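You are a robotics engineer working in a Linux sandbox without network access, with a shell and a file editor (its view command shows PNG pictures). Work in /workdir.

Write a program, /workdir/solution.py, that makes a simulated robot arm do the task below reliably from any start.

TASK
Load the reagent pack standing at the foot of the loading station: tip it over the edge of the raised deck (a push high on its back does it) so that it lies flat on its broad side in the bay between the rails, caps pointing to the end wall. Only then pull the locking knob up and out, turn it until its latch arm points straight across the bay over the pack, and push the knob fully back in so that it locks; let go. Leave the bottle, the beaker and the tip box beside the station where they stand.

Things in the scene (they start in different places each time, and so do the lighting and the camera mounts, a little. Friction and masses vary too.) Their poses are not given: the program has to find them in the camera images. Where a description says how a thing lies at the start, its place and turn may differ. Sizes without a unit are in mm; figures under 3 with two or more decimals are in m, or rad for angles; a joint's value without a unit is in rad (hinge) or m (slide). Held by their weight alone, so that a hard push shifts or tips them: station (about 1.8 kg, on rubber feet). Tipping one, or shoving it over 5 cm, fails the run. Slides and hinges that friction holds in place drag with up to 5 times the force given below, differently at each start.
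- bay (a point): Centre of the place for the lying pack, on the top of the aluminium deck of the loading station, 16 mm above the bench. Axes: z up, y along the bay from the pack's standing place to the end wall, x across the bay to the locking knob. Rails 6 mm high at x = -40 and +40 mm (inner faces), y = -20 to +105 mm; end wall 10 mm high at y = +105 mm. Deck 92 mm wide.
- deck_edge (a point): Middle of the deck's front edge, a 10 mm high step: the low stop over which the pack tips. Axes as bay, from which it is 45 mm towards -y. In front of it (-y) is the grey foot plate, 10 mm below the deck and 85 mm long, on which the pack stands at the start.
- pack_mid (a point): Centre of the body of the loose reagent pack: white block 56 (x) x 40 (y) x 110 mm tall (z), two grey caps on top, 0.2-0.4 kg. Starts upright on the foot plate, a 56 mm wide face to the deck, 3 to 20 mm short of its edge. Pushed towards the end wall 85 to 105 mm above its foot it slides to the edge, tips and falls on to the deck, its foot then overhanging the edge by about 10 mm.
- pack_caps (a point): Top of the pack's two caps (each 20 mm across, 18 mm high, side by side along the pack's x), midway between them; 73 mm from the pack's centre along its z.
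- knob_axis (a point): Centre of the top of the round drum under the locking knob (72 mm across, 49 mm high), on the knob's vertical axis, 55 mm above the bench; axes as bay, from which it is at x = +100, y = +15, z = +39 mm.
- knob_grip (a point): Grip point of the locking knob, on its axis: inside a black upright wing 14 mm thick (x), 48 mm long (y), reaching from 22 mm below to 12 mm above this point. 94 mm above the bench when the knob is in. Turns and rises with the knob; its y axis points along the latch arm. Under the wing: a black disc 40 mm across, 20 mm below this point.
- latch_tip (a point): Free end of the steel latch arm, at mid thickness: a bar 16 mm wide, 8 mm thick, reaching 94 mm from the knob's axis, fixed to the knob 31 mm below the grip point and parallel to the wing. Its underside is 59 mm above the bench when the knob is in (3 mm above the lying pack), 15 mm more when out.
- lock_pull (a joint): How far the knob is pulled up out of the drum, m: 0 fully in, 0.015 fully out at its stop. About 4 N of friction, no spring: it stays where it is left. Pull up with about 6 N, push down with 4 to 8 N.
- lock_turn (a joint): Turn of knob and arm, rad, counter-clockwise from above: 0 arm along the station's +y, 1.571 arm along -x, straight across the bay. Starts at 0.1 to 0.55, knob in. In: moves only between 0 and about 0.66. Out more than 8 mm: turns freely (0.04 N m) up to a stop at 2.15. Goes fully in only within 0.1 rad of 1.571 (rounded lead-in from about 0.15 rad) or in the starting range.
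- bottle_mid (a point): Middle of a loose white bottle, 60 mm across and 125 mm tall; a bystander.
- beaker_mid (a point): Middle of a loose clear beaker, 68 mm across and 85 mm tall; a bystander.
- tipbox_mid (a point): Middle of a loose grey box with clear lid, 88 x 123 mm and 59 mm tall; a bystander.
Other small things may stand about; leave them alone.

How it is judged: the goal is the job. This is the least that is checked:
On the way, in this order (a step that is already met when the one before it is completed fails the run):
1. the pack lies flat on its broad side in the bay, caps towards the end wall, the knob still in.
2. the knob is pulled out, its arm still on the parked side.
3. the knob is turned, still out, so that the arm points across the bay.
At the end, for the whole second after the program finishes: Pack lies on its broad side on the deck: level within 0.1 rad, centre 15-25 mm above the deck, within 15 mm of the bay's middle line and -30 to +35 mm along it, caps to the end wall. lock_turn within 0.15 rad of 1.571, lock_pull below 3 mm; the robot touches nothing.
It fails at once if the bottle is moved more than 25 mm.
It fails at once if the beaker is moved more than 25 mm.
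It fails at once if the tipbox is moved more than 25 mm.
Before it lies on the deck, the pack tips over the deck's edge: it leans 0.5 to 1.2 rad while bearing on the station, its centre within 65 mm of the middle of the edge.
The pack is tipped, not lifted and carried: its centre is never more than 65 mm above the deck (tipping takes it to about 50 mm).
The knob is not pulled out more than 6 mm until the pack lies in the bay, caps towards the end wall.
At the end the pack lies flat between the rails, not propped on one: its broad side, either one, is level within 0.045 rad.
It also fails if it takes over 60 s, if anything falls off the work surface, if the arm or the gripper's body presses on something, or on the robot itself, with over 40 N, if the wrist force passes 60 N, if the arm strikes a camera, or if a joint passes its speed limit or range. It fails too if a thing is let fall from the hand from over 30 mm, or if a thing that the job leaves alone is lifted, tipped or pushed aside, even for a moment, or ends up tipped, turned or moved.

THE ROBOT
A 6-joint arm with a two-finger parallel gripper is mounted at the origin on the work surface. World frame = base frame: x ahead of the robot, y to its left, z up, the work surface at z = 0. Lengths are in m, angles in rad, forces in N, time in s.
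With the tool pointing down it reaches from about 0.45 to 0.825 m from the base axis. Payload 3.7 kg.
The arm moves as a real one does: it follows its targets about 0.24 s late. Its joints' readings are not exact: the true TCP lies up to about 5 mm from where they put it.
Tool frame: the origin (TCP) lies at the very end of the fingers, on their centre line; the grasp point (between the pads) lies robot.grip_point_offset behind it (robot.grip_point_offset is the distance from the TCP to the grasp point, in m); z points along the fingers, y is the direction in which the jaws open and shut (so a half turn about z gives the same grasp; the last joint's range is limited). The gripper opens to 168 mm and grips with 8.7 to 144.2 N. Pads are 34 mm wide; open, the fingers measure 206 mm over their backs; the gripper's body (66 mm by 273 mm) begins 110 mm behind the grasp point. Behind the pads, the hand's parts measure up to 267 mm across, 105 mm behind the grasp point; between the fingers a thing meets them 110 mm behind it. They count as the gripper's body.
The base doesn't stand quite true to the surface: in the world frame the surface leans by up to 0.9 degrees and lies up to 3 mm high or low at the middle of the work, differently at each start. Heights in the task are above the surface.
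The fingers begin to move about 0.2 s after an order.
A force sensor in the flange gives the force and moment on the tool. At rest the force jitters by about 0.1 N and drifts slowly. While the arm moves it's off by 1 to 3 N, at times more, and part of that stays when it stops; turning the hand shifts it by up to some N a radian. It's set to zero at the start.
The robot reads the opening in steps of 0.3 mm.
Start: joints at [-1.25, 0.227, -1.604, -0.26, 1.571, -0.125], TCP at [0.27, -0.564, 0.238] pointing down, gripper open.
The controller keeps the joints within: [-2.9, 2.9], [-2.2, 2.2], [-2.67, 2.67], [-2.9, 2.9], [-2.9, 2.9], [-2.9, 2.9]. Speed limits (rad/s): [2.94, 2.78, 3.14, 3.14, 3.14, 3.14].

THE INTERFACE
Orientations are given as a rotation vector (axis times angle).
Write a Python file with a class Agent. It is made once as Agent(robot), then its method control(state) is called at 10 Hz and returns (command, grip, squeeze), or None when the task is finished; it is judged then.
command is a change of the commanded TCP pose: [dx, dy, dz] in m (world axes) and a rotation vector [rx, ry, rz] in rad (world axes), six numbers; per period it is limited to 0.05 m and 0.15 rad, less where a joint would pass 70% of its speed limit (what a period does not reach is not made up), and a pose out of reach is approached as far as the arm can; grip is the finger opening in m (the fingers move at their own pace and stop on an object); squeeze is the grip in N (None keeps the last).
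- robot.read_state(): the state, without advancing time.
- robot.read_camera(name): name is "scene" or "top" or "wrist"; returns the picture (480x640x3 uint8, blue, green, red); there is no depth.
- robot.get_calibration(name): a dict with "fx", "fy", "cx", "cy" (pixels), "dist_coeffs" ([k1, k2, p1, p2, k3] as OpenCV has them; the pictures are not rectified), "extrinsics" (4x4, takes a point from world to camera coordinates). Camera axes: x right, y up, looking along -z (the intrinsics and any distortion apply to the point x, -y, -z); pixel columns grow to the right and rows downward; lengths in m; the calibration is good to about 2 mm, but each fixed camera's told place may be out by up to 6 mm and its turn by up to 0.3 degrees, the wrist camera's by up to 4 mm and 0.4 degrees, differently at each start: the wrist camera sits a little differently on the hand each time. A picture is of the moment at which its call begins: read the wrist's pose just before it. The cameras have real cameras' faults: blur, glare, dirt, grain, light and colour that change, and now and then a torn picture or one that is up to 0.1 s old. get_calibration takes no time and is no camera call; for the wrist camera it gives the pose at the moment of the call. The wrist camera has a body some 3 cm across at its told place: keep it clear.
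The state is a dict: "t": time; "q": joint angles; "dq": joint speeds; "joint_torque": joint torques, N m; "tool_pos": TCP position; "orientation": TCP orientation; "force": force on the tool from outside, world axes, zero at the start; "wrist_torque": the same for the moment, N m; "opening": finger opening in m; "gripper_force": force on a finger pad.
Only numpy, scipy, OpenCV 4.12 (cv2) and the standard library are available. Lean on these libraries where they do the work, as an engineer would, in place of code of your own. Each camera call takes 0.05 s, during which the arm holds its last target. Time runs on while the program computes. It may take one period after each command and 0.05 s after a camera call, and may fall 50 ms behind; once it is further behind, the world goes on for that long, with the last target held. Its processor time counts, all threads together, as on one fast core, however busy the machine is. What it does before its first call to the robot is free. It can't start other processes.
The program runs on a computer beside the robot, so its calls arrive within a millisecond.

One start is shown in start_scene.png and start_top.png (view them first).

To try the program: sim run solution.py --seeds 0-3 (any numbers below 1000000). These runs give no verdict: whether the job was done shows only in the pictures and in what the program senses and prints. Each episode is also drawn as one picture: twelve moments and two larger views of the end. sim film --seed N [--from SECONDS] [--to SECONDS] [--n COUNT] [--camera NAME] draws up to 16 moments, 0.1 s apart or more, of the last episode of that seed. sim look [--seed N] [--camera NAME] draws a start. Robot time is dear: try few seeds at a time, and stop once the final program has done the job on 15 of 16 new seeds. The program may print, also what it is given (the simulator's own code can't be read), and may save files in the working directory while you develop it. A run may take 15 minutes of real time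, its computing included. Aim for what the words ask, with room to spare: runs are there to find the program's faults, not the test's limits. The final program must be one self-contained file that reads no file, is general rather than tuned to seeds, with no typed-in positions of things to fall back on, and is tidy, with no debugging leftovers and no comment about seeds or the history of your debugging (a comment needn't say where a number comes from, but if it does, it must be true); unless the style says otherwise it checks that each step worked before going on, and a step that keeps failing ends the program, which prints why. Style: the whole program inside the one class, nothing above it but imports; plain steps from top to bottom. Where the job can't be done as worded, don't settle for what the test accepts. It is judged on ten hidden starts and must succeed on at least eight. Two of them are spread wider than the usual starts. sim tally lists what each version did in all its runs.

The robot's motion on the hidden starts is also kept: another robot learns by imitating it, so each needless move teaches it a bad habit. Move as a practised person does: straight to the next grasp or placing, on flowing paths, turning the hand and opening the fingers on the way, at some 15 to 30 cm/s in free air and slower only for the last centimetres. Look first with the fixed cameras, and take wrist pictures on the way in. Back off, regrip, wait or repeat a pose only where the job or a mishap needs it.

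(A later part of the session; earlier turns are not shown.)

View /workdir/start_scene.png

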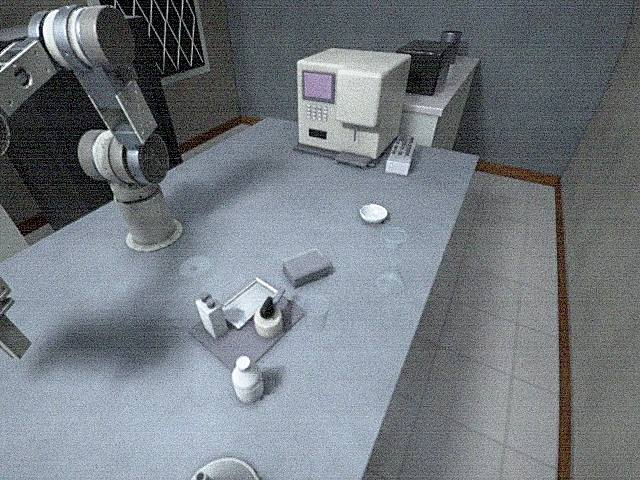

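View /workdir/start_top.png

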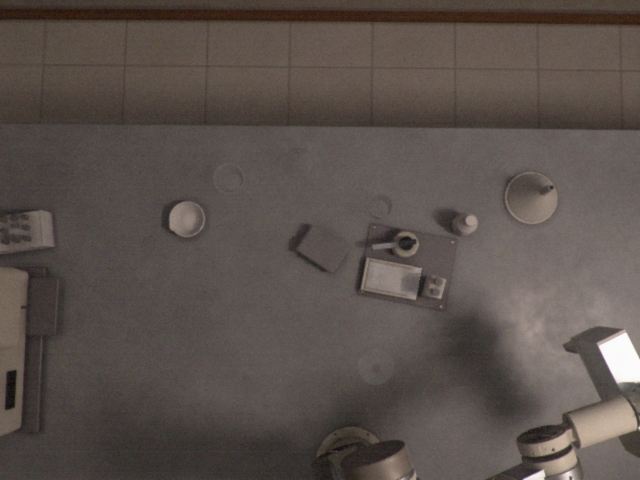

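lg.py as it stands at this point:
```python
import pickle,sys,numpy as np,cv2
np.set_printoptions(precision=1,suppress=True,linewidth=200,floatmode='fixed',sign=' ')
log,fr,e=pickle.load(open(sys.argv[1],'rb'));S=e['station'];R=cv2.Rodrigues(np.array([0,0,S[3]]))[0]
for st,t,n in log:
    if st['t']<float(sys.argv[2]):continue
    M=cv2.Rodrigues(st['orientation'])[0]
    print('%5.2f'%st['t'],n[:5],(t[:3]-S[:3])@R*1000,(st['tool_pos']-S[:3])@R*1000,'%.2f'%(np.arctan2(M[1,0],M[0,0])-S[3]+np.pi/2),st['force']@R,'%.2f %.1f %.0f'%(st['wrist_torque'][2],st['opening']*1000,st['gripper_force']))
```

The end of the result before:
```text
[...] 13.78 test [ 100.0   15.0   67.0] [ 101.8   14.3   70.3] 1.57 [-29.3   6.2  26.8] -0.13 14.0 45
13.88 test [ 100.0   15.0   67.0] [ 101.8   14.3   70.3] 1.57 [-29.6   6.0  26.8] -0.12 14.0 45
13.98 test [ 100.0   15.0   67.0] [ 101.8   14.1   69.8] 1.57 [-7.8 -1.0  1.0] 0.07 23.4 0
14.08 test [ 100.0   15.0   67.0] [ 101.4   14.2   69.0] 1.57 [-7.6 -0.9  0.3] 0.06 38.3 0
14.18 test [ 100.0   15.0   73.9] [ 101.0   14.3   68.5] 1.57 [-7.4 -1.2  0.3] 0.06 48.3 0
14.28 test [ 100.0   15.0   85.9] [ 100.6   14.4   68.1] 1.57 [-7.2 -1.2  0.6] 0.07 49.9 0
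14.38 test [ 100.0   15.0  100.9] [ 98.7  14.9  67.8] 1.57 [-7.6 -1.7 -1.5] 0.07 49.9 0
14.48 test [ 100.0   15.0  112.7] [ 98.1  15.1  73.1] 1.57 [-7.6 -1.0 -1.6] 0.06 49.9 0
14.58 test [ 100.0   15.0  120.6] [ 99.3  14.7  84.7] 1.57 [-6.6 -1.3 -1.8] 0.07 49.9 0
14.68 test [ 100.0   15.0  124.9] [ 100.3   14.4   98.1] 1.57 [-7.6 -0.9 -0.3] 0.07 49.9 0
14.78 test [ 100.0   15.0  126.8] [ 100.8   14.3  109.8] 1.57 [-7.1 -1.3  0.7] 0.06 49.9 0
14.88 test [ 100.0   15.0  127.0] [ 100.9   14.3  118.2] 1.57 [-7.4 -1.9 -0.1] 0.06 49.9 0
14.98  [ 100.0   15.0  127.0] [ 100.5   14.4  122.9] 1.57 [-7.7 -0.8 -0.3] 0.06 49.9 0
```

View /workdir/pics/film_18_0.png

```bash
cd /workdir; python3 lg.py $(grep -o 'd/r_.*pkl' out.txt | tail -1) 6.7 | awk 'NR%2' ; cat > fr.py <<'E'
import pickle,re,numpy as np,cv2
o=[]
for f in re.findall(r'd/r_\d+.pkl',open('out.txt').read()):
    log,fr,e=pickle.load(open(f,'rb'));o.append(np.hstack([fr[i][3][:400] for i in(8,-2,-1)]))
cv2.imwrite('o.png',np.vstack(o))
E
python3 fr.py
```

View /workdir/o.png

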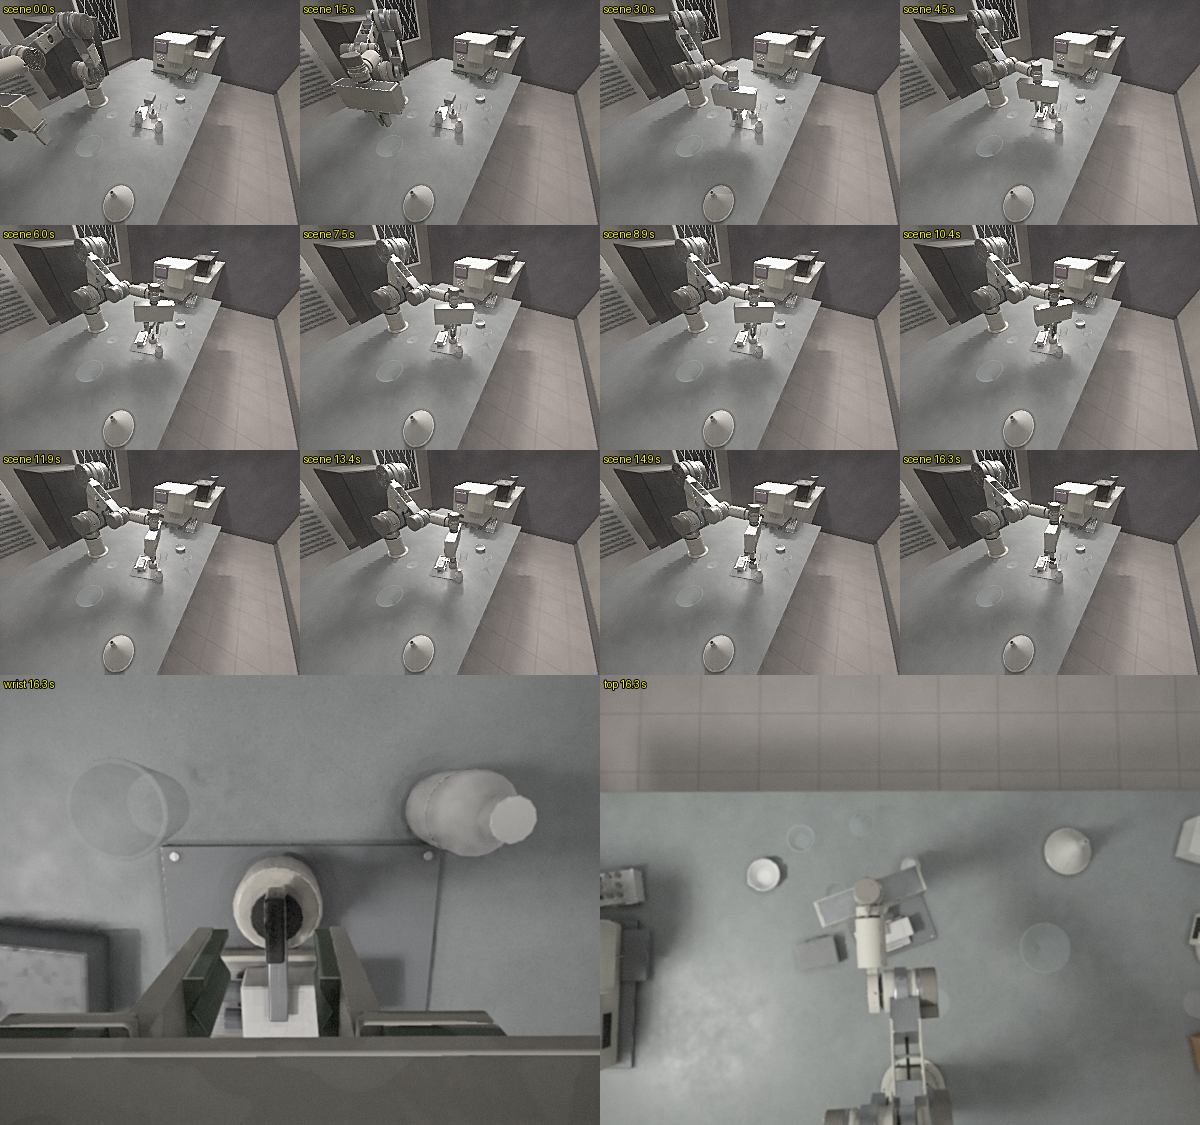

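```text
 6.78 test [ 100.0   15.0   70.0] [ 100.2   14.6   71.0] 0.17 [ 0.3  0.3  0.5] 0.00 49.9 0
 6.97 test [ 100.0   15.0   70.0] [ 100.1   14.6   70.7] 0.17 [ 0.3  0.4  0.4] 0.01 25.5 0
 7.17 test [ 100.0   15.0   70.0] [ 100.0   14.6   70.6] 0.17 [-5.9 -0.4  9.0] 0.13 14.0 45
 7.38 test [ 100.0   15.0   71.0] [ 100.0   14.6   70.6] 0.17 [-6.1 -0.3  8.9] 0.11 14.0 45
 7.58 test [ 100.0   15.0   73.0] [ 100.0   14.6   70.6] 0.17 [-5.8 -0.6  8.6] 0.12 14.0 45
 7.78 test [ 100.0   15.0   75.0] [ 98.9  14.7  70.8] 0.17 [ 5.4 -0.4 -8.8] 0.15 14.0 45
 7.97 test [ 100.0   15.0   77.0] [ 98.8  14.7  72.8] 0.17 [ 1.2 -0.4 -9.1] 0.14 14.0 45
 8.18 test [ 100.0   15.0   79.0] [ 98.9  14.7  75.2] 0.17 [-3.9  0.7 -8.9] 0.13 14.0 45
 8.38 test [ 100.0   15.0   81.0] [ 99.3  14.6  77.6] 0.17 [-5.5  0.0 -9.0] 0.09 14.0 45
 8.57 test [ 100.0   15.0   83.0] [ 99.7  14.6  79.9] 0.17 [-5.3  0.0 -9.6] 0.06 14.0 45
 8.78 test [ 100.0   15.0   85.0] [ 99.7  14.6  81.9] 0.17 [-5.3  0.4 -9.8] 0.07 14.0 45
 8.97 test [ 100.0   15.0   87.0] [ 99.7  14.6  83.9] 0.17 [-5.6  0.5 -9.9] 0.06 14.0 45
 9.18 test [ 100.0   15.0   87.0] [ 99.7  14.6  85.9] 0.17 [ -3.0  -0.6 -14.0] 0.07 14.0 45
 9.38 test [ 100.0   15.0   87.0] [ 99.7  14.6  86.8] 0.17 [ -2.8  -0.5 -15.3] 0.05 14.0 45
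 9.57 test [ 100.0   15.0   85.0] [ 99.7  14.6  87.1] 0.17 [ -2.9  -0.2 -16.0] 0.03 14.0 45
 9.78 test [ 100.0   15.0   85.0] [ 100.0   14.6   87.3] 0.17 [ -3.7  -0.1 -16.0] -0.00 14.0 45
 9.97 test [ 100.0   15.0   85.0] [ 100.9   14.5   86.9] 0.20 [ -1.8   0.8 -15.1] -0.18 14.0 45
10.18 test [ 100.0   15.0   85.0] [ 101.0   14.5   86.6] 0.31 [ -0.7   1.0 -13.9] -0.17 14.0 45
10.38 test [ 100.0   15.0   85.0] [ 100.9   14.5   86.5] 0.51 [ -1.0   0.0 -14.2] -0.18 14.0 45
10.57 test [ 100.0   15.0   85.0] [ 100.8   14.5   86.4] 0.77 [ -0.6   0.7 -15.1] -0.15 14.0 45
10.78 test [ 100.0   15.0   85.0] [ 100.8   14.5   86.4] 1.04 [ -0.8   2.3 -14.1] -0.13 14.0 45
10.97 test [ 100.0   15.0   85.0] [ 100.8   14.5   86.4] 1.28 [  0.5   2.4 -13.4] -0.11 14.0 45
11.18 test [ 100.0   15.0   85.0] [ 100.8   14.5   86.3] 1.46 [ -0.1   3.0 -13.7] -0.09 14.0 45
11.38 test [ 100.0   15.0   85.0] [ 100.8   14.4   86.3] 1.54 [  1.1   3.2 -14.0] -0.08 14.0 45
11.57 test [ 100.0   15.0   83.0] [ 100.7   14.4   86.3] 1.57 [  2.4   2.6 -13.1] -0.08 14.0 45
11.78 test [ 100.0   15.0   81.0] [ 101.1   14.4   85.7] 1.57 [-5.5  3.5  3.4] -0.10 14.0 45
11.97 test [ 100.0   15.0   79.0] [ 101.1   14.4   84.2] 1.57 [-8.3  3.1  6.9] -0.10 14.0 45
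12.18 test [ 100.0   15.0   77.0] [ 101.1   14.4   82.2] 1.57 [-8.2  3.6  6.8] -0.09 14.0 45
12.38 test [ 100.0   15.0   75.0] [ 101.1   14.4   80.2] 1.57 [-8.4  3.5  7.0] -0.09 14.0 45
12.57 test [ 100.0   15.0   73.0] [ 101.1   14.4   78.1] 1.57 [-8.3  4.1  7.8] -0.09 14.0 45
12.78 test [ 100.0   15.0   71.0] [ 101.1   14.4   76.1] 1.57 [-8.6  4.1  7.4] -0.09 14.0 45
12.97 test [ 100.0   15.0   69.0] [ 101.1   14.4   74.1] 1.57 [-8.0  3.7  7.1] -0.09 14.0 45
13.18 test [ 100.0   15.0   67.0] [ 101.1   14.4   72.1] 1.57 [-8.6  3.8  7.2] -0.09 14.0 45
13.38 test [ 100.0   15.0   67.0] [ 101.3   14.4   70.3] 1.57 [-18.3   4.1  23.1] -0.07 14.0 45
13.57 test [ 100.0   15.0   67.0] [ 102.0   14.3   70.2] 1.57 [-18.8   4.9  26.9] -0.05 14.0 45
13.78 test [ 100.0   15.0   67.0] [ 102.2   14.3   70.2] 1.57 [-19.1   5.2  27.7] -0.05 14.0 45
13.97 test [ 100.0   15.0   67.0] [ 102.2   14.6   69.8] 1.57 [ 2.7  4.4  0.6] 0.09 23.4 0
14.18 test [ 100.0   15.0   73.9] [ 101.3   14.6   68.6] 1.57 [ 2.6  4.5  0.6] 0.08 48.3 0
14.38 test [ 100.0   15.0  100.9] [ 98.7  14.9  67.8] 1.57 [ 1.7  4.4 -1.4] 0.08 49.9 0
14.57 test [ 100.0   15.0  120.6] [ 99.3  14.8  84.6] 1.57 [ 2.3  5.0 -0.8] 0.08 49.9 0
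14.78 test [ 100.0   15.0  126.8] [ 100.9   14.7  109.5] 1.57 [ 2.8  4.2 -0.1] 0.08 49.9 0
14.97  [ 100.0   15.0  127.0] [ 100.7   14.7  123.0] 1.57 [ 2.5  3.8  0.5] 0.07 49.9 0
```

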